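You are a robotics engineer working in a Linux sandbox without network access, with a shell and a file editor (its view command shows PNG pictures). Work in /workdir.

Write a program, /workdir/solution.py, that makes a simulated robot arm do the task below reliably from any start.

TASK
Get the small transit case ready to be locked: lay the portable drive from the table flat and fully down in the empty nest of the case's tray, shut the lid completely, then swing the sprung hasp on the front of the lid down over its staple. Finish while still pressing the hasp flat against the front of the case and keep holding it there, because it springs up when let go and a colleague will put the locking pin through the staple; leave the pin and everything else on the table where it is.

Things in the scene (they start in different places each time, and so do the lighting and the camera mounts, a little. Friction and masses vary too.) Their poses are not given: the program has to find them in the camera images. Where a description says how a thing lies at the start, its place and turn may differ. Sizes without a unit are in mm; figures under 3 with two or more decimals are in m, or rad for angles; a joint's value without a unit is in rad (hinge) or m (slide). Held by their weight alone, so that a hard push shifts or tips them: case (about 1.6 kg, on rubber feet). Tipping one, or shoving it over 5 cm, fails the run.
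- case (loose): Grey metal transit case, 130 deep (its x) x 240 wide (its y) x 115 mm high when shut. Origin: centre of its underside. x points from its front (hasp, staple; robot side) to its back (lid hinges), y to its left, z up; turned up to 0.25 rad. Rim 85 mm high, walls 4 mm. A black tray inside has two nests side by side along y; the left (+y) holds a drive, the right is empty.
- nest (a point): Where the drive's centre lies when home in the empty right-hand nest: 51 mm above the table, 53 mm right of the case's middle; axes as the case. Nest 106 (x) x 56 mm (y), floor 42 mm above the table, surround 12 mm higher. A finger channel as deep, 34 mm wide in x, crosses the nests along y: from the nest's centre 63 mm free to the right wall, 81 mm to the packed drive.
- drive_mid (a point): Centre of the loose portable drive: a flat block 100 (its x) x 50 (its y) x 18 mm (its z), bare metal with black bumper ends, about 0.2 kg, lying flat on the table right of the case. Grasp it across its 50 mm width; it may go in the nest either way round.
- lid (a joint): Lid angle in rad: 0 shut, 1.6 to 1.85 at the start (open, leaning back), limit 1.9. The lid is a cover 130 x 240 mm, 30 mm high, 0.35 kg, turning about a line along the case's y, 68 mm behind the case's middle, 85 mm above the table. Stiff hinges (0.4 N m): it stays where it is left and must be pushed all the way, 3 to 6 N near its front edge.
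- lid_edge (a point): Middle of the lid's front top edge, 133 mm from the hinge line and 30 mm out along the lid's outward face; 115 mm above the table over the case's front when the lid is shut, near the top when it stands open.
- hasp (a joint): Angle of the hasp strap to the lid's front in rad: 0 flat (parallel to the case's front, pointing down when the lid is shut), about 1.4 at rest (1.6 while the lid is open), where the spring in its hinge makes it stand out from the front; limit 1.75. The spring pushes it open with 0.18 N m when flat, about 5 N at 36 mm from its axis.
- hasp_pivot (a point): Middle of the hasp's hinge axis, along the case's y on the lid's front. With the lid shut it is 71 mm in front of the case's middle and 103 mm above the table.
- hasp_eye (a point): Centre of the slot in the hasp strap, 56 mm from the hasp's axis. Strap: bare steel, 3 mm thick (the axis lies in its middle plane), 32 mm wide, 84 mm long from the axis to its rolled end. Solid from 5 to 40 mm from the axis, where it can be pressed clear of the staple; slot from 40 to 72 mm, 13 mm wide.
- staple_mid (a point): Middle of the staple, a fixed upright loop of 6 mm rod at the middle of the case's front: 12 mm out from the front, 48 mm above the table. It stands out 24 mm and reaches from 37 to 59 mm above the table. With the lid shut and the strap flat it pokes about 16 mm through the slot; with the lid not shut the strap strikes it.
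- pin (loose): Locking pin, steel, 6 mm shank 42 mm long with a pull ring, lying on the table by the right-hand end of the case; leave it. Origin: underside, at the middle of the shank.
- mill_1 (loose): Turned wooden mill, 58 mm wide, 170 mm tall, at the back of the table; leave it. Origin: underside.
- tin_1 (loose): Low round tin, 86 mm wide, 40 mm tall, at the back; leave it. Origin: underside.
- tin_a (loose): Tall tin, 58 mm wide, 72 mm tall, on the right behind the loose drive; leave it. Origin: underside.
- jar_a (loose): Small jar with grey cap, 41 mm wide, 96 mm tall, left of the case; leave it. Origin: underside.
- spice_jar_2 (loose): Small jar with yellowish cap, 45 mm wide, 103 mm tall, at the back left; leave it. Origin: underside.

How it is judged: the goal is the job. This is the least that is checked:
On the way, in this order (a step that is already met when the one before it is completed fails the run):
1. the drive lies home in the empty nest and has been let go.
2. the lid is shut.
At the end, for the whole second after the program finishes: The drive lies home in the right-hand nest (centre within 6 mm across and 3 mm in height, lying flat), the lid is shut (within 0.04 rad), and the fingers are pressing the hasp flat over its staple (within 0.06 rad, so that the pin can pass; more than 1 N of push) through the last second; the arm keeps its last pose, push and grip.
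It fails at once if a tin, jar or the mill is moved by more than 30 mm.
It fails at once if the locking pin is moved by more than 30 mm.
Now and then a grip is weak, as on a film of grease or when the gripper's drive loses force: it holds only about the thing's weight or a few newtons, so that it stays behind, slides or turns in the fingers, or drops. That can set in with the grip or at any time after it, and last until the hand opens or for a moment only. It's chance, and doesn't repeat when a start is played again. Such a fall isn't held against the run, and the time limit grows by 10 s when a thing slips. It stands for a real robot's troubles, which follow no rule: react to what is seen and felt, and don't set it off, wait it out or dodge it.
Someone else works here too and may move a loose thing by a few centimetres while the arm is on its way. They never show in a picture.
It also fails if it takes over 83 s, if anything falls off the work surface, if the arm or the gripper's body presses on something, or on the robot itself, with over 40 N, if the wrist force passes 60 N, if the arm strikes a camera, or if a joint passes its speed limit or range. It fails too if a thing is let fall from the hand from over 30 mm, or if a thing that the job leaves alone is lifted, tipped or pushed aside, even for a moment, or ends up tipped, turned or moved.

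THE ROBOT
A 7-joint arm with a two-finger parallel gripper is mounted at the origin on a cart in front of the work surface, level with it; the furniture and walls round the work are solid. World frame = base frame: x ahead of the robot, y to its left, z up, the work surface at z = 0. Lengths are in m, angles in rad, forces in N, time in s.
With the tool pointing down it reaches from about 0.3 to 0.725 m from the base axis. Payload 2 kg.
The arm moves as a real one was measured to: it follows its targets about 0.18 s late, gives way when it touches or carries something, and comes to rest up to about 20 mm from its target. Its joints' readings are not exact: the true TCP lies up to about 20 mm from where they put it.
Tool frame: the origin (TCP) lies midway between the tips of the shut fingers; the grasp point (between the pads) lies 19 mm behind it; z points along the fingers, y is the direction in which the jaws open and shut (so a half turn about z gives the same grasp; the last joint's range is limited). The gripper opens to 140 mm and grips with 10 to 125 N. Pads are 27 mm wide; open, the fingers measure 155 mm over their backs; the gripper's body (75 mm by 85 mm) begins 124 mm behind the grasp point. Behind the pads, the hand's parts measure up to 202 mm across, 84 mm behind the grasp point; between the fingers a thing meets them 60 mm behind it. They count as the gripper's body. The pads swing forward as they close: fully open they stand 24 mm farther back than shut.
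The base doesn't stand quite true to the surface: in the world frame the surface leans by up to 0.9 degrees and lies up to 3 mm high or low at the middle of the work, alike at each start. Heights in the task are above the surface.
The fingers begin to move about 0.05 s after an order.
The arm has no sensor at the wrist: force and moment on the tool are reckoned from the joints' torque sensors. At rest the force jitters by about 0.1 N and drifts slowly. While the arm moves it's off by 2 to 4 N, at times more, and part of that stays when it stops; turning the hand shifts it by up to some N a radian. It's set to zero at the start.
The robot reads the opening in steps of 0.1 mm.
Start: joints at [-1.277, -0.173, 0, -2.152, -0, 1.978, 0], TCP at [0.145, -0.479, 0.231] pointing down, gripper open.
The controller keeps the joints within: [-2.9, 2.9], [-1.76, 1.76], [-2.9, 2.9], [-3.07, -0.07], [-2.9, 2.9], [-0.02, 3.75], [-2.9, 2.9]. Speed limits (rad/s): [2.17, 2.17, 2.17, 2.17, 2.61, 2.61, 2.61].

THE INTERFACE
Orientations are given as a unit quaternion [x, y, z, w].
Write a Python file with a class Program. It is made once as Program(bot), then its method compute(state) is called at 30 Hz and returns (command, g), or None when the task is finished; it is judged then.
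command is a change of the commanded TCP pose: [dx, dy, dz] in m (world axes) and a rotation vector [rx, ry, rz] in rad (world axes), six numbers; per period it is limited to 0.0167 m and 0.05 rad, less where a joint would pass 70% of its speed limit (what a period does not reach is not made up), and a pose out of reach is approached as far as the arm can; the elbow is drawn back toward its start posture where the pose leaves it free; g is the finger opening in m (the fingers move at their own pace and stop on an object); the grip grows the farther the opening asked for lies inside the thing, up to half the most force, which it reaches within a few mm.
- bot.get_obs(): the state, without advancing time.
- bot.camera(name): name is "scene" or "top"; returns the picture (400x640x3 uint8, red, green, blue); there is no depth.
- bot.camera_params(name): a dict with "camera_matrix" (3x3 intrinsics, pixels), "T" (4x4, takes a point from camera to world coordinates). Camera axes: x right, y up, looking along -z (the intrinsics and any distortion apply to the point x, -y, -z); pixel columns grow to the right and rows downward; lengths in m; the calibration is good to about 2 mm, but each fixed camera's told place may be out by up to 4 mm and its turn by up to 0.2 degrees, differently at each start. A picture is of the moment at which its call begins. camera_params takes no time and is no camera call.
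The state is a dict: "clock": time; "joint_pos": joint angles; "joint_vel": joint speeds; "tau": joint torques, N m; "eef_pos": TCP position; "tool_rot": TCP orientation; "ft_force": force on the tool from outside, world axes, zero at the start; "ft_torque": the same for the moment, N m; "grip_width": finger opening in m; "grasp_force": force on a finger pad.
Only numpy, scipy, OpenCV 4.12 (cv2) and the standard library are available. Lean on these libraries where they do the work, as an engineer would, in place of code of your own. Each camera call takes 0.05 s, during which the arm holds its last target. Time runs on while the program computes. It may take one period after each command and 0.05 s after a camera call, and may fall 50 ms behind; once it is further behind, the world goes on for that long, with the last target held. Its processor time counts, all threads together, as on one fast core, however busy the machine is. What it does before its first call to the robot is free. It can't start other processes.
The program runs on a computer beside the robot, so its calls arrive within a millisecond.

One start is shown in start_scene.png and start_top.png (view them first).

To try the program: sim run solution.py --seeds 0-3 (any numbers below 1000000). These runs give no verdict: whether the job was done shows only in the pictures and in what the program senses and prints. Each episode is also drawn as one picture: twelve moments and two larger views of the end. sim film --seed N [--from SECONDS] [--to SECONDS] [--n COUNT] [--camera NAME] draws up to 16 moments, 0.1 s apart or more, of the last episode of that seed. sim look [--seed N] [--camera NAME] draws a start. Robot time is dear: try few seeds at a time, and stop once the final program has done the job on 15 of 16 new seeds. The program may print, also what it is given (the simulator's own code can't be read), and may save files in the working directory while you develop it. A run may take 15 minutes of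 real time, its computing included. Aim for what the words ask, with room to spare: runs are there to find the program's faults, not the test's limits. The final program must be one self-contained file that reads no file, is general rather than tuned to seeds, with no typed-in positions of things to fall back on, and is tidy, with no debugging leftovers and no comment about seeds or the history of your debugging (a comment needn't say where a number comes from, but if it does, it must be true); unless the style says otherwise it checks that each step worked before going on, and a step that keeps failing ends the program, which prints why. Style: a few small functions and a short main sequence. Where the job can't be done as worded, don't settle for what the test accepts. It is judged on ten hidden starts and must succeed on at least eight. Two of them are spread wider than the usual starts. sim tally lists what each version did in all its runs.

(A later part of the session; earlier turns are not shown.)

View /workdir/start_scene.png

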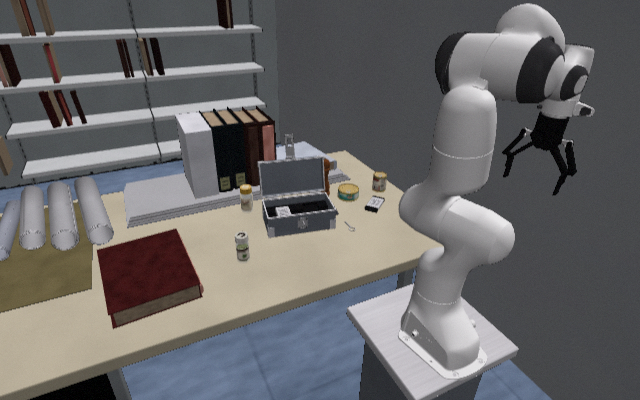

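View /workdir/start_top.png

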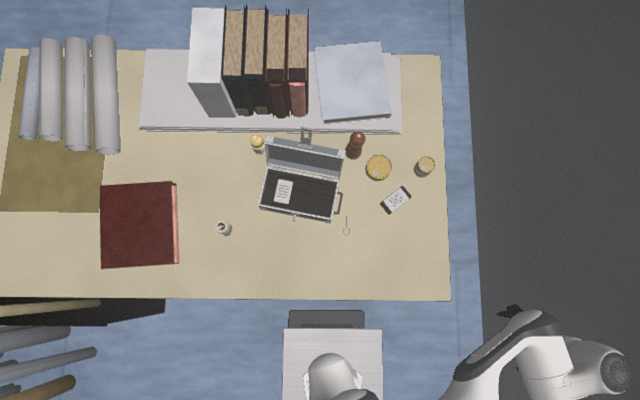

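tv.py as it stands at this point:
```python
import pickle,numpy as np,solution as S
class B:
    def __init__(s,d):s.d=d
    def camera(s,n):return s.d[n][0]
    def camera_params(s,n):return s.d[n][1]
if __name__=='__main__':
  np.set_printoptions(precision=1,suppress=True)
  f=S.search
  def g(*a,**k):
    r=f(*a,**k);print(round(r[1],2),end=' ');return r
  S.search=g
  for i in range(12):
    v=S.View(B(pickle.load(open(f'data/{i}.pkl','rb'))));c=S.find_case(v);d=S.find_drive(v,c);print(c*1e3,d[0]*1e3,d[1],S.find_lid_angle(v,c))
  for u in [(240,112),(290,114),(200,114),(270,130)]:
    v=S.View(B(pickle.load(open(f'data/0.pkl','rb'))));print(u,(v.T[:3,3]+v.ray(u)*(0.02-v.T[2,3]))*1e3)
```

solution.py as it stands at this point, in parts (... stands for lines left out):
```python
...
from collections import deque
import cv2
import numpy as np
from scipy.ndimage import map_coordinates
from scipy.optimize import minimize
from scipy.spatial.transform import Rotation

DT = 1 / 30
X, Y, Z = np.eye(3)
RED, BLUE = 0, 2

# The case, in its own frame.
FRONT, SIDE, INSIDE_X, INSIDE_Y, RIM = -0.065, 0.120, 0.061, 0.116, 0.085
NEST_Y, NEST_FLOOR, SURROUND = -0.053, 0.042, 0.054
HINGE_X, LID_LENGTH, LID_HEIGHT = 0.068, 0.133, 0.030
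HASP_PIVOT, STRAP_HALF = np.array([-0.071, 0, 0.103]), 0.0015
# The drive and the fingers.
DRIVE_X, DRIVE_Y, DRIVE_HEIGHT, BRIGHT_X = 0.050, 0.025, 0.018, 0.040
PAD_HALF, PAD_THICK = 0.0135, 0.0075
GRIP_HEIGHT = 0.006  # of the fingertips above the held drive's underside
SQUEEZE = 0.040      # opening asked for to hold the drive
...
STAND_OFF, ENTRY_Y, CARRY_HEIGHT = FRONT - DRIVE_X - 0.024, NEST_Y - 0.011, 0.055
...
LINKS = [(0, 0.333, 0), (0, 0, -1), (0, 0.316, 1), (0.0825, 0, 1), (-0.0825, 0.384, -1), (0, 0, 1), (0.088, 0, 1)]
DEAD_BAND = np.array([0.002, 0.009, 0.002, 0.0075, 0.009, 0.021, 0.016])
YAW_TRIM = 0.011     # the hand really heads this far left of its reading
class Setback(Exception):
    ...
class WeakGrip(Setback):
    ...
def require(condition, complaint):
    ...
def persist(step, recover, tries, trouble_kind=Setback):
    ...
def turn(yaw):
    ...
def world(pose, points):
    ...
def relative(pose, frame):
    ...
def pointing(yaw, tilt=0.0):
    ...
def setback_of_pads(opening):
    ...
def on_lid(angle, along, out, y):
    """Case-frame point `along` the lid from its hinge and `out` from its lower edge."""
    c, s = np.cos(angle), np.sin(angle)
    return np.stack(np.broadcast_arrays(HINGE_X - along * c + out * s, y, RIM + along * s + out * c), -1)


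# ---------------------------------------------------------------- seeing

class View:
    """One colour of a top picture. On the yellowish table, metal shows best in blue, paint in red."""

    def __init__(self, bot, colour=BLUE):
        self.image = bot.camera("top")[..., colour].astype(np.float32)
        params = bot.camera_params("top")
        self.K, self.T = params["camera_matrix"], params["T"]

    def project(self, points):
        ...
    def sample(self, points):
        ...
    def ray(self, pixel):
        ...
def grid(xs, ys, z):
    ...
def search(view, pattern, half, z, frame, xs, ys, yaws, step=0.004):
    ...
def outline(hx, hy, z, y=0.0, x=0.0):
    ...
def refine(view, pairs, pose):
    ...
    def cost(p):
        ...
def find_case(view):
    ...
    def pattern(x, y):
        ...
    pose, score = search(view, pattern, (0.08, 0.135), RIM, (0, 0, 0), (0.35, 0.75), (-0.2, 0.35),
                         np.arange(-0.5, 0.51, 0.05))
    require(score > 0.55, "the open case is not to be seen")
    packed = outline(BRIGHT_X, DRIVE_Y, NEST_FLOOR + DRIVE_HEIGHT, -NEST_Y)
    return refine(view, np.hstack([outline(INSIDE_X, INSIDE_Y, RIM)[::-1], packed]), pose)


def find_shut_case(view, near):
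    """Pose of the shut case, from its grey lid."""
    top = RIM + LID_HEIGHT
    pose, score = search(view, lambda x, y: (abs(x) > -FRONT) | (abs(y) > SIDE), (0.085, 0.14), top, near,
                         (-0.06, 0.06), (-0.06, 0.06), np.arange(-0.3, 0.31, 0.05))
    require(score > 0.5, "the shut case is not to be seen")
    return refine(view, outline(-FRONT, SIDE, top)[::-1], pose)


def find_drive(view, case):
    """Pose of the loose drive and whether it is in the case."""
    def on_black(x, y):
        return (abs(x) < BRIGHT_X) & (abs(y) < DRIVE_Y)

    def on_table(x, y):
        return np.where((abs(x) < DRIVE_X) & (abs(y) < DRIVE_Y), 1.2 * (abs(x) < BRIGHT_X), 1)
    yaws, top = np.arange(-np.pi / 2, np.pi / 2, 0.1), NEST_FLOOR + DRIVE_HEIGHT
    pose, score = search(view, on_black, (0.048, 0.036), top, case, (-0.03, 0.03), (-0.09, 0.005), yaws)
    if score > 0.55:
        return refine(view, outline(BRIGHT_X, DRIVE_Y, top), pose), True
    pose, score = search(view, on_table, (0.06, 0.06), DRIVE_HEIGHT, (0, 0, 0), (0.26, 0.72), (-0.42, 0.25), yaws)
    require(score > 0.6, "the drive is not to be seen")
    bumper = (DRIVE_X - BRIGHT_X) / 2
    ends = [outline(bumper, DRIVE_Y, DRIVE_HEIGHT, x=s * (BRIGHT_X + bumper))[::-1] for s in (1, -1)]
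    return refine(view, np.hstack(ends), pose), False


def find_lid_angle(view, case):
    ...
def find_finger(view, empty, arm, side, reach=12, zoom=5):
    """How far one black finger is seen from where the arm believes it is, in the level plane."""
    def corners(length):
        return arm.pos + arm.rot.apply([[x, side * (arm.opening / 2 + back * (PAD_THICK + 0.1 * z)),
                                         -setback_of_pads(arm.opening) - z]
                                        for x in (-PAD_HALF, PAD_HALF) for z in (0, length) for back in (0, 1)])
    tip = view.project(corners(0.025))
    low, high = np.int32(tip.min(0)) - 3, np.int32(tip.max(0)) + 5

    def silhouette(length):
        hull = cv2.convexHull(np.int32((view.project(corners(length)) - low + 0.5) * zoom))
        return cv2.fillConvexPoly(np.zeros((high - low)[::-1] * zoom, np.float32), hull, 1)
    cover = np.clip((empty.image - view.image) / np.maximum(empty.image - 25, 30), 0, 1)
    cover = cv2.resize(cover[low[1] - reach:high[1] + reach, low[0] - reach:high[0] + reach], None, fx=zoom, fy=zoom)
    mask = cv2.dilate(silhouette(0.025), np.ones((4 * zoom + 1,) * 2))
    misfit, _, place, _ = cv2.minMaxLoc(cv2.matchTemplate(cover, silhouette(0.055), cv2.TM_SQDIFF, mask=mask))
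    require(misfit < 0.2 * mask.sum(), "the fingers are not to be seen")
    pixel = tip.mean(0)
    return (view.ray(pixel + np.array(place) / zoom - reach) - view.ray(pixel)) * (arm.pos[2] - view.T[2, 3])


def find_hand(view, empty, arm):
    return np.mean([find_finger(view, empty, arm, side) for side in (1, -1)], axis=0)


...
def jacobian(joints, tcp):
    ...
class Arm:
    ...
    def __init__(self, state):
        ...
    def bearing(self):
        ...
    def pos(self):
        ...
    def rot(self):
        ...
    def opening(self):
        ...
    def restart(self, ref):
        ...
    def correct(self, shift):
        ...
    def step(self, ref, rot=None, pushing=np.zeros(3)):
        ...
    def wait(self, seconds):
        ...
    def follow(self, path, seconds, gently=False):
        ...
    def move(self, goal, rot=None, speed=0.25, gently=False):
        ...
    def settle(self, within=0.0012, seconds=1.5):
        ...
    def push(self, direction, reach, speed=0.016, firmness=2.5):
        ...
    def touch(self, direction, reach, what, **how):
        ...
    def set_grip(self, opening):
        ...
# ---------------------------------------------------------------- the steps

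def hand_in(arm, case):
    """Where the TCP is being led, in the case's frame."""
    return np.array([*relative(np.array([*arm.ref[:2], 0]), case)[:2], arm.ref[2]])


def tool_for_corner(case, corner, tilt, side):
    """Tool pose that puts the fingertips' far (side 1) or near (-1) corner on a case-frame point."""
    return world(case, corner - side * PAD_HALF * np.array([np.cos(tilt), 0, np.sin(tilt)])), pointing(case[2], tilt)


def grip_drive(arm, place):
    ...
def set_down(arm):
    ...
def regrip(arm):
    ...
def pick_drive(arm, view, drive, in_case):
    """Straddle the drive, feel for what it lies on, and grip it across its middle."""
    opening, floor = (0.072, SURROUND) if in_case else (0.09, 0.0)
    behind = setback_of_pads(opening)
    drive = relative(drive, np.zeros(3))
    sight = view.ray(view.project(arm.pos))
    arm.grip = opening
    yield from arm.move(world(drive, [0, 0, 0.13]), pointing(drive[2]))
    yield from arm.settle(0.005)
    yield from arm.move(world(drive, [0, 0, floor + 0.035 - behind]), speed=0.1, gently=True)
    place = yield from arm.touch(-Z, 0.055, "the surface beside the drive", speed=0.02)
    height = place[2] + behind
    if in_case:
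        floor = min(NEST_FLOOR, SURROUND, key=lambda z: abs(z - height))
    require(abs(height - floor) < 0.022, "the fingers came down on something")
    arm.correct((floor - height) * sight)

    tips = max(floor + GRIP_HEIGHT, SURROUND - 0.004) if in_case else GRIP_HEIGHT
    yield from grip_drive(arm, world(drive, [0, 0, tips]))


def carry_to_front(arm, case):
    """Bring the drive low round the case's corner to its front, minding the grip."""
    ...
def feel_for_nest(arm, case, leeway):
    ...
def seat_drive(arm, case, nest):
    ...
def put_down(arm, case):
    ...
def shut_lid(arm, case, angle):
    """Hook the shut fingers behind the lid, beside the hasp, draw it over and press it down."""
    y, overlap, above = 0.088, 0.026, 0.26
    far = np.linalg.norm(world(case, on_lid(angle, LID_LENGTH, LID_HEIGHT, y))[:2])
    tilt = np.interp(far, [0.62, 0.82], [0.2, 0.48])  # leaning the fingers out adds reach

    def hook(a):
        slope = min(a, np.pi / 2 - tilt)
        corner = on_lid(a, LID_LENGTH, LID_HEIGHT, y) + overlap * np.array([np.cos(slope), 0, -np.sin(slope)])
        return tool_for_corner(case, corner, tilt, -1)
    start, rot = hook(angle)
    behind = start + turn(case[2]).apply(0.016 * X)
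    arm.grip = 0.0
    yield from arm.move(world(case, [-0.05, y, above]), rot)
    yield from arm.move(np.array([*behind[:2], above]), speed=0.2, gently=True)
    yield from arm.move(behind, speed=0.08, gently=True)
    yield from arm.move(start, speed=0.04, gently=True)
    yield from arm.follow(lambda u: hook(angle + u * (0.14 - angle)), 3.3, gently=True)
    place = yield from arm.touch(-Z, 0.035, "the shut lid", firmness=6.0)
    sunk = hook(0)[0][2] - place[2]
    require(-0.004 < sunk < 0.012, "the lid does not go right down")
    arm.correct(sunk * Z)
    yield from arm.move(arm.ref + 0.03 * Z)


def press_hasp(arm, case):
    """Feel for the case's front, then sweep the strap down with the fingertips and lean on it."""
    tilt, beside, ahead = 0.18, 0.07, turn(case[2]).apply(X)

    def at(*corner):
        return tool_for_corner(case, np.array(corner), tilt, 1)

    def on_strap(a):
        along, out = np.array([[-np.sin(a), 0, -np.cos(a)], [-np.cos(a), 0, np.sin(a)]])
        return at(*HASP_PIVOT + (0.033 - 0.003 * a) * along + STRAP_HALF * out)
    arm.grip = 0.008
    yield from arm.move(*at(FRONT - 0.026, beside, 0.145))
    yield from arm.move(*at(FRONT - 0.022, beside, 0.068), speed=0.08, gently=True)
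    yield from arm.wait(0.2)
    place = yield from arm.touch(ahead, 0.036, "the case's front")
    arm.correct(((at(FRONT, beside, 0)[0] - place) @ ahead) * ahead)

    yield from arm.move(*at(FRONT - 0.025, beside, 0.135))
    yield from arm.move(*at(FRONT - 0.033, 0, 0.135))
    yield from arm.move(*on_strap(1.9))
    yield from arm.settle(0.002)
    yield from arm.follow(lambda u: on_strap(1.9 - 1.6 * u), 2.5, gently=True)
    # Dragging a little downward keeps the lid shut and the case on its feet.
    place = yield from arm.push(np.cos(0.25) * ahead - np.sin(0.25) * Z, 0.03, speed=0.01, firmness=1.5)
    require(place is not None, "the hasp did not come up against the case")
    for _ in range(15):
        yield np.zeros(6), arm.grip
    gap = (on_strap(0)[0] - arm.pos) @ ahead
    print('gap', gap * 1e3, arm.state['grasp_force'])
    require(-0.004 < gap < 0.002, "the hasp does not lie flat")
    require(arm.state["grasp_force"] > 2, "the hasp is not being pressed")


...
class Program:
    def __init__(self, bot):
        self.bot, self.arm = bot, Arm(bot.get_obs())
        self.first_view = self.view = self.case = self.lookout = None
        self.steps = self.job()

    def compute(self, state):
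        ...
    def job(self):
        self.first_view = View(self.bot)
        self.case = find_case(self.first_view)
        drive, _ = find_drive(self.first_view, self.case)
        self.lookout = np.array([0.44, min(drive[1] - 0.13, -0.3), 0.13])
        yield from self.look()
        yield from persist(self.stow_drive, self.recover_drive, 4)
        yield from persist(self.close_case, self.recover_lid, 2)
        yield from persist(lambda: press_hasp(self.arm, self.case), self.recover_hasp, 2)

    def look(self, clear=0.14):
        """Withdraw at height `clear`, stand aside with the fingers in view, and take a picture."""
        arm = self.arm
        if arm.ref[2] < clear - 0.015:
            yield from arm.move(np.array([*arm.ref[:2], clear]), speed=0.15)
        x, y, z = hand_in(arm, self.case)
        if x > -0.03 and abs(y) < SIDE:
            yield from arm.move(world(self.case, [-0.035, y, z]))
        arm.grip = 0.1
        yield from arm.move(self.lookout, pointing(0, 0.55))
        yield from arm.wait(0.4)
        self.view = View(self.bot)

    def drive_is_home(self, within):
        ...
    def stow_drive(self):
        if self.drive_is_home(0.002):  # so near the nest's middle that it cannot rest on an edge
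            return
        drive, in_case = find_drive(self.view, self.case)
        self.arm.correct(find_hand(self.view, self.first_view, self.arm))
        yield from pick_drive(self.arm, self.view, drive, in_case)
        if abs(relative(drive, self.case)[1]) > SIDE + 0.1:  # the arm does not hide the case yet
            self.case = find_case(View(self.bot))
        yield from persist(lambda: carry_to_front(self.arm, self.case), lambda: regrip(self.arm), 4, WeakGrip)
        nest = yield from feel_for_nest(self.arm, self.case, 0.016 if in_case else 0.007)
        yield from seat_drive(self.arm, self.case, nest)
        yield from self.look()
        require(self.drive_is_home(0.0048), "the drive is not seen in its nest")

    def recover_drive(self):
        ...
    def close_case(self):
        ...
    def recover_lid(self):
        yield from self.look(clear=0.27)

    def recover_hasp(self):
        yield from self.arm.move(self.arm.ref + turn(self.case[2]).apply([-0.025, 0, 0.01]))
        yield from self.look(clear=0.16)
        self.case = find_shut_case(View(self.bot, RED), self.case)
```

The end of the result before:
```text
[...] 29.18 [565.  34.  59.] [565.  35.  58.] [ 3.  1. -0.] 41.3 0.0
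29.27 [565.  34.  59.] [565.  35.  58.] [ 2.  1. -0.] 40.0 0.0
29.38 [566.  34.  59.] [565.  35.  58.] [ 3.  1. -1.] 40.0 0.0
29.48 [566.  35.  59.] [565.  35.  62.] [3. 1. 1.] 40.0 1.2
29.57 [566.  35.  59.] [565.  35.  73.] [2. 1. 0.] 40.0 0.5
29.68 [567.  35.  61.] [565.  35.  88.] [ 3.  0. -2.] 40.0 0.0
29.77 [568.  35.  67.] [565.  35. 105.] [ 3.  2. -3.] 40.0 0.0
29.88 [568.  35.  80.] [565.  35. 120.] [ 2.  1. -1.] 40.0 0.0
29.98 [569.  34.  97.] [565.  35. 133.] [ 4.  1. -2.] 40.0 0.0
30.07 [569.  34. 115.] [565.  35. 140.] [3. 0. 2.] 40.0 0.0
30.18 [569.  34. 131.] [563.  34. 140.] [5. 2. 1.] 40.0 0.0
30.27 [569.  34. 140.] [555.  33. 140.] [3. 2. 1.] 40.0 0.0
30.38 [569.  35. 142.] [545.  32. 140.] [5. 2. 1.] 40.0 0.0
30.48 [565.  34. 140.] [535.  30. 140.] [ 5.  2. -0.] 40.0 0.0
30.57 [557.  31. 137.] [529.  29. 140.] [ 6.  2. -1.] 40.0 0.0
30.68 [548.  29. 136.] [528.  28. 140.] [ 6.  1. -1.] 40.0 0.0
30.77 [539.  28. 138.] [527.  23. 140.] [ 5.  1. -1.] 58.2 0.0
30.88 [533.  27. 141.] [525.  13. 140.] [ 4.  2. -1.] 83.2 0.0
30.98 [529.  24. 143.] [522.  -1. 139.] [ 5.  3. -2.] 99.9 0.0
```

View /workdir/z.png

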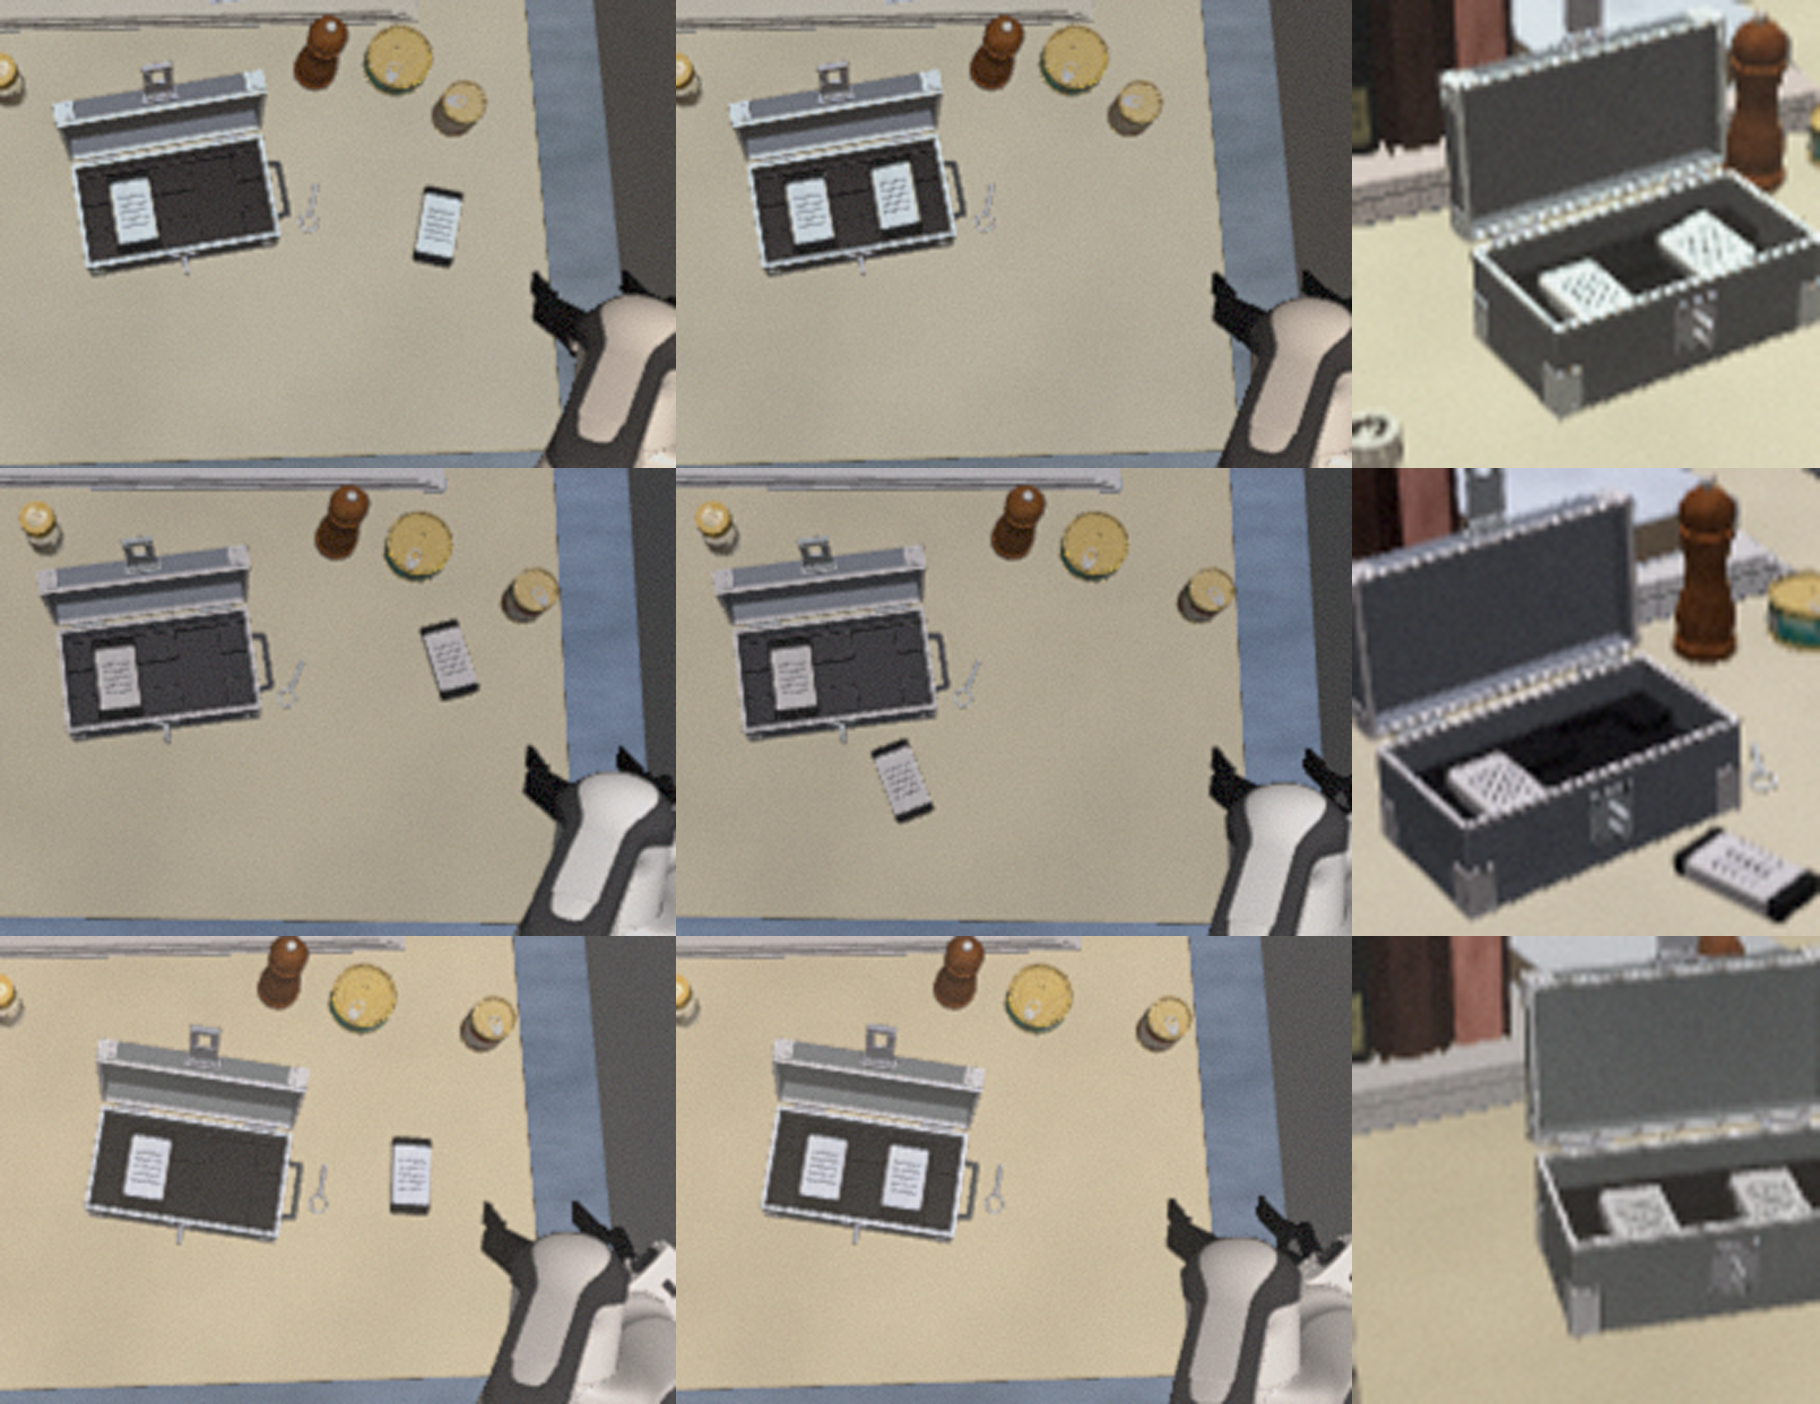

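```bash
cd /workdir; cat solution.py > dev2.py; cat >> dev2.py <<'E'
import pickle
class Program(Program):
    def job(s):
        b=s.bot;P=[(None,b.get_obs(),{'top':(b.camera('top'),b.camera_params('top'))})];a=s.arm;a.grip=.03
        for p,y,t in (((.44,-.36,.13),-.3,.55),((.44,-.36,.13),-.55,.55),((.4,-.33,.11),-.3,.55),((.53,-.33,.11),-.3,.55),((.53,-.33,.11),0,.45),((.46,-.24,.11),-.3,.55),((.41,-.24,.11),-.3,.5),((.41,-.24,.11),0,.5)):
            yield from a.move(np.array(p),pointing(y,t));yield from a.wait(.4)
            P.append(((p,y,t),b.get_obs(),{'top':(b.camera('top'),b.camera_params('top'))}));print(p,y,t,b.get_obs()['joint_pos'].round(2))
        pickle.dump(P,open('data/look.pkl','wb'))
E
sim run dev2.py --seeds 11; python3 - <<'E'
import pickle,numpy as np,cv2
P=pickle.load(open('/workdir/data/look.pkl','rb'))
o=[cv2.resize(p[2]['top'][0][170:320,330:520,::-1],None,fx=2.5,fy=2.5,interpolation=cv2.INTER_CUBIC) for p in P[1:]]
cv2.imwrite('/workdir/z.png',np.vstack([np.hstack(o[:4]),np.hstack(o[4:])]))
E
```

View /workdir/z.png

```text
seed 11: ran (12.05 s)
  peaks (forces smoothed over 0.04 s; joint_speed as a share of its limit): {'wrist_N': 1.31, 'joint_speed': 0.52}
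  printed:
    (0.44, -0.36, 0.13) -0.3 0.55 [-0.61 -0.15 -0.09 -2.6   0.87  2.88 -1.19]
    (0.44, -0.36, 0.13) -0.55 0.55 [-0.69 -0.16  0.06 -2.68  0.6   3.05 -0.65]
    (0.4, -0.33, 0.11) -0.3 0.55 [-0.4  -0.26 -0.29 -2.77  0.85  2.97 -1.2 ]
    (0.53, -0.33, 0.11) -0.3 0.55 [-0.34  0.05 -0.17 -2.46  0.85  3.   -1.02]
    (0.53, -0.33, 0.11) 0 0.45 [-0.48  0.09 -0.14 -2.32  0.66  2.7  -1.16]
    (0.46, -0.24, 0.11) -0.3 0.55 [-0.36 -0.24 -0.02 -2.81  0.83  3.1  -0.91]
    (0.41, -0.24, 0.11) -0.3 0.5 [-0.5  -0.4   0.03 -2.92  0.66  2.99 -0.8 ]
    (0.41, -0.24, 0.11) 0 0.5 [-0.37 -0.37 -0.24 -2.84  0.66  2.85 -1.21]
seed 11 drawn, picture: /workdir/pics/film_29_11.png
1 run
```

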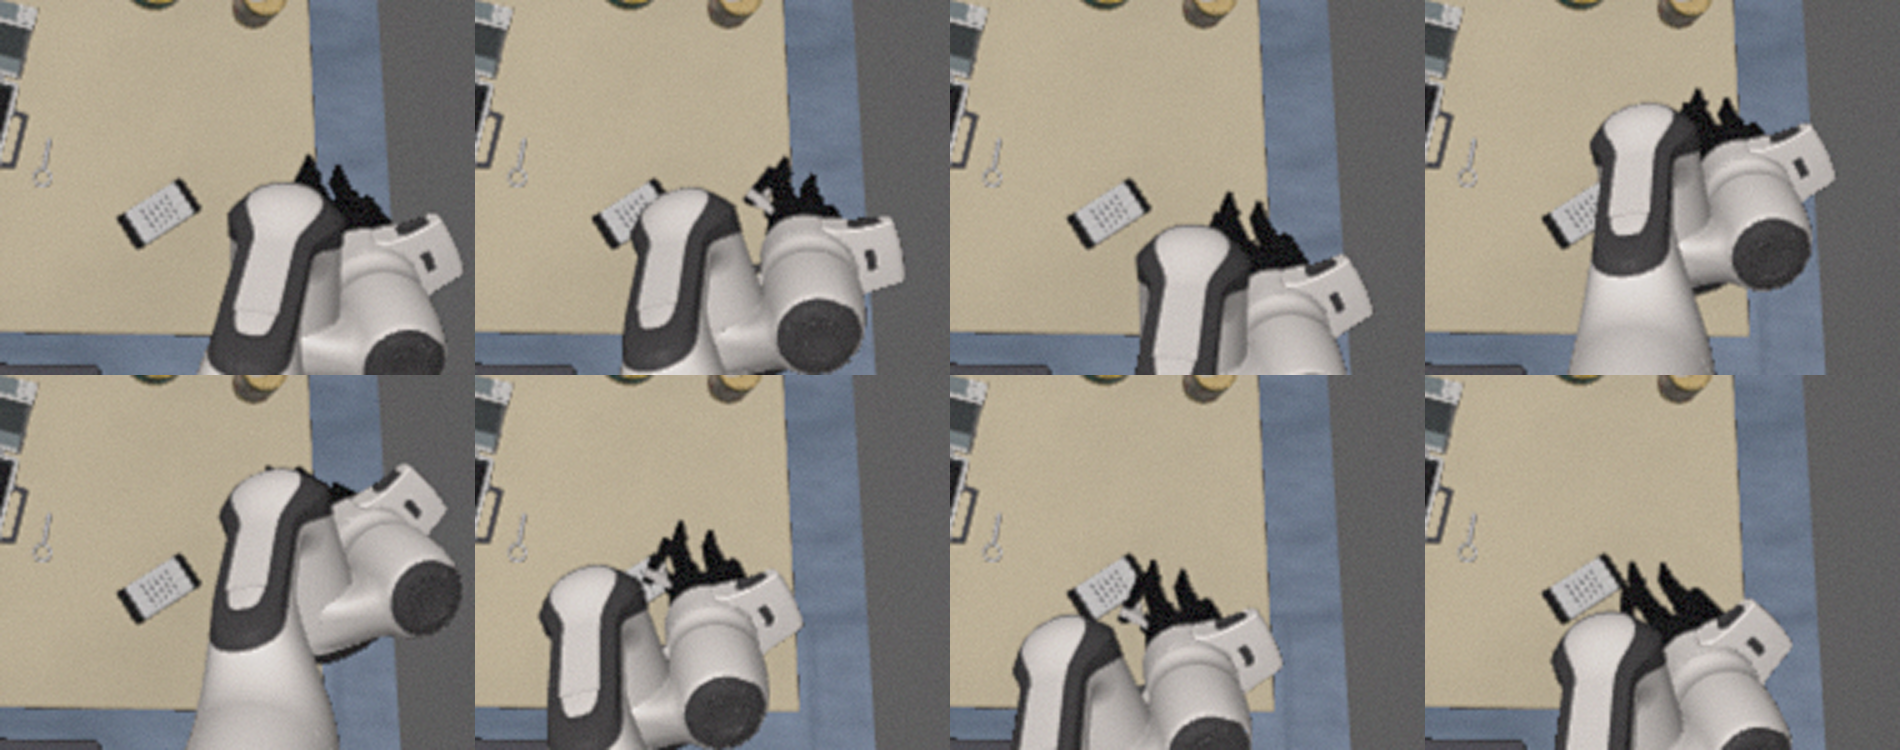

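```bash
cd /workdir; cat > t8.py <<'E'
import pickle,glob,numpy as np,solution as S,cv2
from tv import B
np.set_printoptions(precision=1,suppress=True,linewidth=160)
mm=cv2.minMaxLoc;last=[0]
def m2(r):
    x=mm(r);last[0]=x[0];return x
cv2.minMaxLoc=m2
S.require=lambda c,t:None
dl=cv2.dilate;ms=[1]
def d2(*a):
    r=dl(*a);ms[0]=r.sum();return r
cv2.dilate=d2
for f in sorted(glob.glob('data/run_*')):
    log,pics=pickle.load(open(f,'rb'));e=S.View(B(pics[0][2]))
    for n,o,p in pics:
        if n.startswith('look'):
            a=S.Arm(o);v=S.View(B(p));r=[]
            for s in(-1,1):x=S.find_finger(v,e,a,s);r+=[x[:2]*1e3,'%.3f'%(last[0]/ms[0])]
            print(f[9:16],o['eef_pos']*1e3,*r)
        if n=='shut_lid':
            c=S.find_case(e);v=S.View(B(p),0);sr=S.search;sc=[]
            def s2(*a):
                r=sr(*a);sc.append(r[1]);return r
            S.search=s2;print('    shut',(S.find_shut_case(v,c+[.02,-.015,.05])-c)*1e3,sc);S.search=sr
E
python3 t8.py
cat > t9.py <<'E'
import pickle,glob,numpy as np,sys
np.set_printoptions(precision=1,suppress=True,linewidth=160)
for f in sys.argv[1:]:
    log,_=pickle.load(open(f'data/run_{f}.pkl','rb'));ref=np.array([l['ref'] for l in log]);P=np.array([l['pos'] for l in log]);F=np.array([l['ft_force'] for l in log]);D=np.diff(ref,axis=0);i=1;out=[]
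    while i<len(D):
        j=i
        while j+1<len(D) and np.allclose(D[j+1],D[i],atol=1e-9):j+=1
        n=np.linalg.norm(D[i])
        if j-i>12 and n>1e-5:
            d=D[i]/n;p=P[i+2:j+3]@d;f_=-F[i+2:j+3]@d;free=None;w=0;ns=0
            for k in range(7,len(p)):
                st=abs(p[k]-p[k-3])<.6*n
                if free is None or not st:free=np.median(f_[max(k-9,0):k-2])
                if st and p[-1]-p[k]>.001:w=max(w,f_[k]-free);ns+=1
            out.append('%s:%.1f(%d)'%(log[i]['tag'][:4],w,ns))
        i=j+1
    print(f,*out)
E
python3 t9.py 2625204 2712969 2895346 2628166 2580841 2763160
```

```text
2580841 [ 439.9 -365.   128.7] [ 3.  11.5] 0.053 [ 4.2 12. ] 0.142
2580841 [ 436.5 -373.2  139.2] [ 2.3 11.4] 0.056 [ 2.3 10.8] 0.055
2580841 [ 434.5 -374.3  134.4] [ 2.9 11.4] 0.054 [ 2.3 11.4] 0.056
    shut [-32.8 -49.7 325.6] [0.5089817643165588]
2625204 [ 440.3 -326.2  128.7] [-2.3 11.9] 0.061 [-4.1 12.1] 0.066
2625204 [ 444.3 -331.7  136.7] [-3.5 11.9] 0.065 [-4.7 11.5] 0.070
    shut [-36.2 -39.  389.3] [0.5245910286903381]
2628166 [ 440.  -391.   128.9] [-1.   8.1] 0.046 [2.7 9.1] 0.204
2628166 [ 438.5 -392.9  139. ] [-0.4  8. ] 0.044 [1.5 9.1] 0.145
2628166 [ 438.  -393.2  135.4] [-1.7  7.5] 0.048 [1.5 9.1] 0.150
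    shut [-33.3 -26.4 373. ] [0.41718941926956177]
2712969 [ 439.8 -379.2  128.7] [-0.3 10.5] 0.073 [ 1.6 11.6] 0.113
2712969 [ 439.6 -385.1  136.9] [-0.3 10.4] 0.071 [ 0.3 11. ] 0.102
    shut [-28.  -21.7 452.9] [0.44889166951179504]
2728060 [ 449.5 -344.3  129. ] [ 1.6 12.2] 0.059 [ 1.  11.7] 0.074
2728060 [ 449.8 -352.8  139.1] [ 0.9 11.6] 0.060 [ 0.3 11.6] 0.071
    shut [-35.4 -25.5 307.5] [0.39943626523017883]
2763160 [ 439.9 -352.   128.6] [-1.5 13.2] 0.061 [-2.8 14. ] 0.071
2763160 [ 443.2 -360.   137.6] [-2.1 13.2] 0.061 [-2.1 13.9] 0.078
2763160 [ 442.3 -360.7  135. ] [-2.1 13.2] 0.060 [-2.7 14. ] 0.073
    shut [-39.9 -47.4 491.9] [0.5058030486106873]
2860539 [ 445.6 -291.6  119.8] [-1.3 11. ] 0.068 [-1.9 11.1] 0.069
2860539 [ 445.  -293.8  128.9] [-1.3 10.3] 0.072 [-2.5 11.1] 0.063
    shut [-42.  -14.  350.1] [0.4009166359901428]
2882922 [ 449.8 -379.1  129.1] [0.7 7.3] 0.050 [1.3 8.5] 0.079
2882922 [ 451.8 -383.6  137.4] [-0.5  6.7] 0.054 [0.7 7.3] 0.062
    shut [ 46.3 -77.6 367.2] [0.384534627199173]
2883056 [ 449.7 -381.6  129.1] [-4.  16.7] 0.051 [-2.1 17.9] 0.086
2883056 [ 451.7 -394.4  139.7] [-3.9 16.6] 0.049 [-2.7 17.8] 0.064
    shut [ 30.1   7.7 -11.5] [0.3651268482208252]
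2895346 [ 439.9 -378.4  128.7] [-1.1 10.5] 0.047 [ 0.1 11.1] 0.076
2895346 [ 442.3 -382.8  140.7] [-1.1 11. ] 0.050 [-0.5 11.7] 0.076
2895346 [ 442.  -382.1  139.9] [-0.5 11. ] 0.047 [ 0.1 11.6] 0.051
2895346 [ 438.7 -384.4  137.9] [-1.1 10.4] 0.048 [-1.1 11.7] 0.071
    shut [ 15.2 -76.8 315.7] [0.3640317916870117]
2897816 [ 449.9 -306.9  129.4] [-6.8 15. ] 0.068 [-8.  15.9] 0.064
2897816 [ 459.2 -318.   138.3] [-6.8 15. ] 0.068 [-8.6 15.3] 0.064
    shut [-18.9 -48.2   8.6] [0.49528583884239197]
2625204 pick:0.0(0) feel:0.9(7) feel:0.0(0) feel:0.0(0) seat:0.0(1) shut:0.0(1) pres:0.4(2) pres:0.0(0)
2712969 pick:0.0(0) feel:0.0(0) feel:0.0(0) feel:0.0(0) seat:0.0(1) shut:0.0(0) pres:0.0(3) pres:0.0(0)
2895346 pick:0.0(0) pick:0.0(0) pick:0.0(0) feel:0.0(0) feel:0.0(0) feel:0.0(0) seat:0.0(0) shut:0.5(1) pres:0.0(0) pres:0.0(0)
2628166 pick:0.0(0) pick:0.1(8) pick:0.0(0) shut:0.7(2) pres:0.1(2) pres:0.0(0)
2580841 pick:0.0(0) pick:0.0(0) pick:0.3(8) pick:0.0(0) pick:0.2(8) feel:0.0(0) feel:0.0(0) seat:0.0(1) shut:0.0(1) pres:0.7(2) pres:0.0(0)
2763160 pick:0.0(0) pick:0.0(0) pick:0.0(0) pick:0.0(0) feel:0.0(0) feel:0.0(0) seat:1.3(1) shut:0.0(0) pres:0.0(3) pres:0.0(0)
```

```bash
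cd /workdir; python3 - <<'E'
s=open('solution.py').read()
def rep(a,b):
    global s
    assert a in s,a
    s=s.replace(a,b)
rep("RED, BLUE = 0, 2\n","BLUE, YELLOWNESS = np.float32([[0, 0, 1], [1, 0, -1]])  # weights of red, green and blue\n")
rep('''"""One colour of a top picture. On the yellowish table, metal shows best in blue, paint in red."""''','''"""A picture from the top camera, in one colour. Blue sets bare metal off from the yellowish table."""''')
rep('bot.camera("top")[..., colour].astype(np.float32)','bot.camera("top") @ colour')
a=s.index("def find_shut_case");b=s.index("def find_drive")
s=s[:a]+'''def find_shut_case(view, near):
    """Pose of the shut case, from its grey silhouette, which at half height looks a little oversize."""
    hx, hy, z = 0.01 - FRONT, SIDE + 0.005, (RIM + LID_HEIGHT) / 2
    pose, score = search(view, lambda x, y: (abs(x) > hx) | (abs(y) > hy), (0.1, 0.15), z, near,
                         (-0.06, 0.06), (-0.06, 0.06), np.arange(-0.3, 0.31, 0.05))
    require(score > 0.55, "the shut case is not to be seen")
    return refine(view, outline(hx, hy, z)[::-1], pose)


'''+s[b:]
rep("View(self.bot, RED)","View(self.bot, YELLOWNESS)")
rep('''    require(misfit < 0.2 * mask.sum(), "the fingers are not to be seen")
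    pixel = tip.mean(0)
    return (view.ray(pixel + np.array(place) / zoom - reach) - view.ray(pixel)) * (arm.pos[2] - view.T[2, 3])
''','''    pixel = tip.mean(0)
    shift = (view.ray(pixel + np.array(place) / zoom - reach) - view.ray(pixel)) * (arm.pos[2] - view.T[2, 3])
    return shift, misfit / mask.sum()
''')
rep('''    """How far one black finger is seen from where the arm believes it is, in the level plane."""''','''    """How far one black finger is seen from where the arm believes it is, and how badly it fits.

    `empty` is a view of the same place without the hand.
    """''')
rep('''    return np.mean([find_finger(view, empty, arm, side) for side in (1, -1)], axis=0)
''','''    """The hand's level shift from its believed place. A half-hidden finger counts for little."""
    shifts, misfits = zip(*(find_finger(view, empty, arm, side) for side in (1, -1)))
    require(min(misfits) < 0.15, "the fingers are not to be seen")
    return np.average(shifts, axis=0, weights=np.power(misfits, -3))
''')
rep("(0.09, 0.0)","(0.08, 0.0)")
rep("max(floor + GRIP_HEIGHT, SURROUND - 0.004)","max(floor + 0.002, SURROUND - 0.004)")
rep("(0.14 - angle)","(0.18 - angle)");rep('touch(-Z, 0.035, "the shut lid"','touch(-Z, 0.04, "the shut lid"')
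rep("    print('gap', gap * 1e3, arm.state['grasp_force'])\n","")
rep('''        drive, _ = find_drive(self.first_view, self.case)
        self.lookout = np.array([0.44, min(drive[1] - 0.13, -0.3), 0.13])
        yield from self.look()
''','''        drive, _ = find_drive(self.first_view, self.case)
        beside, self.aside = lookouts(drive)
        yield from self.look(beside)
''')
rep("self.case = self.lookout = None","self.case = self.aside = None")
rep('''    def look(self, clear=0.14):
        """Withdraw at height `clear`, stand aside with the fingers in view, and take a picture."""''','''    def look(self, lookout, clear=0.14):
        """Withdraw at height `clear`, stand with the fingers in view, and take a picture."""''')
rep("arm.move(self.lookout,","arm.move(lookout,")
s=s.replace("self.look()","self.look(self.aside)").replace("self.look(clear=","self.look(self.aside, clear=")
rep('''def tool_for_corner(''','''def lookouts(drive):
    """Two places where the arm hides nothing that matters: close beside the drive, and well aside."""
    x = 0.44
    gap = np.interp(drive[0] - x, [0.03, 0.11], [0.13, 0.05])
    return np.array([x, min(drive[1] - gap, -0.26), 0.115]), np.array([x, min(drive[1] - 0.13, -0.34), 0.13])


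def tool_for_corner(''')
open('solution.py','w').write(s)
s=open('devtail.py').read()
rep("_B=[None]","""_rq=require
def require(c,t):
    if 'lie flat' in t or 'go right down' in t: L=inspect.currentframe().f_back.f_locals;print(_t(),'  gap/sunk %.1f'%(L.get('gap',L.get('sunk'))*1e3),'g %.1f'%_A[0].state['grasp_force'])
    _rq(c,t)
_B=[None]""")
open('devtail.py','w').write(s)
E
cat solution.py devtail.py inj.py > dev.py; cat >> dev.py <<'E'
PLAN={2897816:[('x>-.01 and abs(y)<.1 and y<-.074',.056,.3)]}
_done=set()
_sl,_ph=shut_lid,press_hasp
def _key():return int(_B[0].camera_params('top')['T'][0,3]*1e7)
def shut_lid(arm,case,a):
    if _key()==2658870 and 'l' not in _done:_done.add('l');case=case+[-.04,0,0];print('INJECT lid')
    return _sl(arm,case,a)
def press_hasp(arm,case):
    if _key()==2883056 and 'h' not in _done:_done.add('h');case=case+[-.008,.034,0];print('INJECT hasp')
    return _ph(arm,case)
E
sim run dev.py --seeds 11; sim run dev.py --seeds 1;sim run dev.py --seeds 4
```

```text
seed 11: ran (43.58 s, 0.19 s of it while the program computed)
  peaks (forces smoothed over 0.04 s; joint_speed as a share of its limit): {'wrist_N': 35.98, 'joint_speed': 0.55}
  printed:
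      0.1 case [ 507.3  140.1 -233.6] drive [  388.   -177.9 -1000.3]
      2.5 case [ 507.3  140.1 -233.7] drive [  388.1  -177.8 -1001.7]
      2.5   correct [-8.4 10.1  0. ]
      7.8   push [-0. -0. -1.] [ 388.3 -177.9    1. ] off [ 0.2 -0.1  0. ] rot [ 3.4 -1.   2.1] dF [-1.9  1.7 10.8] g 5.2
      7.8   correct [ 0.9 -2.  -7.2]
     15.1   push [ 1.  -0.2  0. ] [385.1 102.   52.2] off [-0.3 -1.3 -2.8] rot [ 0.3 10.8  2. ] dF [-2.1  0.6  2.7] g 63.8
     19.5   push [-0. -0. -1.] [497.6  76.9  59.5] off [0.3 0.1 0. ] rot [-0.5  1.9 -1.2] dF [-0.9  2.3  3.3] g 64.0
     21.8   push [-0.2 -1.  -0. ] [493.5  53.7  72.8] off [ 1.6 -0.4  1.3] rot [ 0.4 -4.8 -1.1] dF [-1.3  4.3  1. ] g 66.1
     26.5   push [-0. -0. -1.] [499.8  84.2  47.5] off [0.9 0.5 0. ] rot [ 1.6  0.4 -0.7] dF [-2.1 -1.6  5.3] g 64.0
     30.9 case [ 507.3  140.1 -234.9] drive IN CASE [0.3 0.8 4.4]
     30.9 find_lid_angle 1860.0000000000007
    INJECT lid
    Trying again: the hand met an obstacle.
    Stopped: after 2 tries, the open case is not to be seen.
    key 2658870 q4min -2.8910798293046023 q4max -1.70133893822245
seed 11 drawn, picture: /workdir/pics/film_30_11.png
1 run
seed 1: stopped at 52.38 s: the program stopped with an error, or used up its computing time (52.38 s, 0.08 s of it while the program computed)
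  peaks (forces smoothed over 0.04 s; joint_speed as a share of its limit): {'wrist_N': 9.33, 'joint_speed': 0.54}
  printed:
    Traceback (most recent call last):
      File "/workdir/dev.py", line 53, in persist
        return (yield from step())
                ^^^^^^^^^^^^^^^^^
      File "/workdir/dev.py", line 648, in g
        _tag[0]=n; r=yield from f(*a,**k); _snap(n); return r
                     ^^^^^^^^^^^^^^^^^^^^
      File "/workdir/dev.py", line 548, in press_hasp
        require(-0.004 < gap < 0.002, "the hasp does not lie flat")
        ~~~~~~~^^^^^^^^^^^^^^^^^^^^^^^^^^^^^^^^^^^^^^^^^^^^^^^^^^^^
      File "/workdir/dev.py", line 666, in require
        _rq(c,t)
        ~~~^^^^^
      File "/workdir/dev.py", line 46, in require
        raise Setback(complaint)
    program.Setback: the hasp does not lie flat
    
    During handling of the above exception, another exception occurred:
    
    Traceback (most recent call last):
      File "/workdir/dev.py", line 674, in compute
        r=super().compute(st);a=s.arm
      File "/workdir/dev.py", line 563, in compute
        return next(self.steps, None)
      File "/workdir/dev.py", line 576, in job
        yield from persist(lambda: press_hasp(self.arm, self.case), self.recover_hasp, 2)
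      File "/workdir/dev.py", line 55, in persist
        require(tries_left, f"after {tries} tries, {trouble}")
        ~~~~~~~^^^^^^^^^^^^^^^^^^^^^^^^^^^^^^^^^^^^^^^^^^^^^^^
      File "/workdir/dev.py", line 665, in require
        if 'lie flat' in t or 'go right down' in t: L=inspect.currentframe().f_back.f_locals;print(_t(),'  gap/sunk %.1f'%(L.get('gap',L.get('sunk'))*1e3),'g %.1f'%_A[0].state['grasp_force'])
                                                                                                                           ~~~~~~~~~~~~~~~~~~~~~~~~~~^~~~
    TypeError: unsupported operand type(s) for *: 'NoneType' and 'float'
      0.1 case [556.6 100.9 222.8] drive [ 540.7 -252.  -341.1]
      2.5 case [556.6 100.9 222.7] drive [ 540.8 -251.8 -335.3]
      2.5   correct [-5.8 16.   0. ]
      7.3   push [-0. -0. -1.] [ 541.  -252.3    4.6] off [ 0.2 -0.4  0. ] rot [ 5.6 -2.6  0.2] dF [-0.9  1.4  5. ] g 2.0
      7.3   correct [  1.2  -3.1 -10.8]
     14.9   push [1.  0.2 0. ] [459.   13.4  53.6] off [-0.   0.2 -1.4] rot [ 0.8 10.   0.7] dF [-4.2  1.6  1.1] g 62.1
     19.3   push [-0. -0. -1.] [571.9  38.3  58.8] off [ 0.7 -0.3  0. ] rot [-0.2 -0.3 -0.4] dF [ 0.4 -3.5  2.5] g 62.3
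     21.5   push [ 0.2 -1.  -0. ] [575.4  13.3  70.3] off [-1.5 -0.3 -0.5] rot [-2.6  2.1 -1.9] dF [-0.3  3.   1.2] g 63.8
     26.2   push [-0. -0. -1.] [569.5  43.5  46.7] off [-0.6  0.1  0. ] rot [ 0.9  2.1 -0.1] dF [-1.2 -0.8  1.8] g 62.4
     30.8 case [556.6 100.9 223.3] drive IN CASE [-0.   0.3 -5.1]
     30.8 find_lid_angle 1760.0000000000007
     40.5   push [-0. -0. -1.] [516.1 181.1 114.2] off [-2.4 -1.4  0. ] rot [-2.3  9.   0.5] dF [-7.7 -1.3  6.9] g 3.7
     40.5   gap/sunk 4.8 g 3.7
     40.5   correct [0.  0.  4.8]
    INJECT hasp
     44.8   push [1.  0.2 0. ] [456.1 184.8  64.6] off [ 0.2 -0.9 -0.9] rot [-2.5  3.7 -1.2] dF [-0.8 -0.5  1.3] g 1.4
     44.8   correct [0.8 0.2 0. ]
     51.9   push [ 0.9  0.2 -0.2] [472.5 117.6  66. ] off [ 0. -0.  0.] rot [ 0.2 -1.  -0.2] dF [-4.   1.4  2.9] g 1.7
     52.4   gap/sunk -7.8 g 1.8
seed 1 drawn, picture: /workdir/pics/film_31_1.png
1 run
seed 4: ran (78.78 s, 0.23 s of it while the program computed)
  peaks (forces smoothed over 0.04 s; joint_speed as a share of its limit): {'wrist_N': 12.1, 'joint_speed': 0.53}
  printed:
      0.1 case [ 493.9  202.5 -214.4] drive [ 541.8 -178.1  508.4]
      2.5 case [ 493.9  202.5 -213.8] drive [ 541.8 -178.2  507.3]
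      2.5   correct [-8.6 14.5  0. ]
      7.0   push [-0. -0. -1.] [ 542.2 -178.7    3.8] off [ 0.4 -0.5  0. ] rot [ 7.7 -2.3  0.1] dF [-2.3 -0.8 10.1] g 5.5
      7.0   correct [  1.1  -2.5 -10. ]
     15.5   push [ 1.  -0.2  0. ] [371.4 161.5  51.3] off [-0.4 -2.1 -3.7] rot [-5.6 15.9 10.1] dF [-2.1  0.9 -0.6] g 62.1
     20.1   push [-0. -0. -1.] [484.9 139.3  58.1] off [0.7 0.1 0. ] rot [-2.3  0.2 -3.1] dF [-0.   1.9  3.6] g 62.3
     21.3 INJECT x>-.01 and abs(y)<.1 and y<-.074 0.056
    Trying again: the drive slipped out of the fingers.
     25.5 case [ 494.   202.5 -212.7] drive IN CASE [ 1.9 -8.4  7.5]
     25.5   correct [ 0.8 -0.9  0. ]
     31.7   push [-0. -0. -1.] [483.1 141.8  33.3] off [ 0.2 -0.2  0. ] rot [ 4.9  0.1 -0.8] dF [-1.6 -0.9  4.4] g 2.5
     31.7   correct [-0.5  1.3  3.9]
     38.6   push [ 1.  -0.2  0. ] [370.9 162.6  53.2] off [-0.2 -0.9 -1.8] rot [-3.7  9.3  1.4] dF [-2.2 -2.5 -0.7] g 68.8
     43.1   push [-0. -0. -1.] [484.2 139.5  61.5] off [0.7 0.3 0. ] rot [-1.8 -0.6 -1. ] dF [-1.5  0.4  5.3] g 69.1
     45.6   push [-0.2 -1.  -0. ] [479.5 116.5  74.3] off [ 0.8 -0.2  0.8] rot [ 2.7 -5.1  3.7] dF [-1.8  3.8 -1.1] g 72.4
     50.1   push [-0. -0. -1.] [486.1 146.7  51.1] off [1.  0.2 0. ] rot [ 2.6  0.6 -0.1] dF [1.1 1.2 4.5] g 69.0
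     54.7 case [ 494.1  202.4 -210.9] drive IN CASE [  0.5   0.4 -10. ]
     54.7 find_lid_angle 1830.000000000001
     65.0   push [-0. -0. -1.] [491.1 291.  118.1] off [-2.8 -1.4  0. ] rot [-0.8  6.8 -2.6] dF [-5.5  0.2  6.7] g 3.7
     65.0   gap/sunk 0.9 g 3.7
     65.0   correct [0.  0.  0.9]
     69.6   push [ 1.  -0.2  0. ] [432.5 284.9  63.7] off [-0.5 -2.2 -1.9] rot [-5.7  6.1 -3.1] dF [-4.5  0.1  1.5] g 1.9
     69.6   correct [-0.7  0.2 -0. ]
     76.7   push [ 0.9 -0.2 -0.2] [410.  221.7  67.1] off [ 0.   1.3 -0.9] rot [ 0.1 -0.7  2.6] dF [-6.4  1.2  3.3] g 4.3
     77.2   gap/sunk 0.5 g 4.3
    key 2897816 q4min -2.9121510079684705 q4max -1.5762023929594229
seed 4 drawn, picture: /workdir/pics/film_32_4.png
1 run
```

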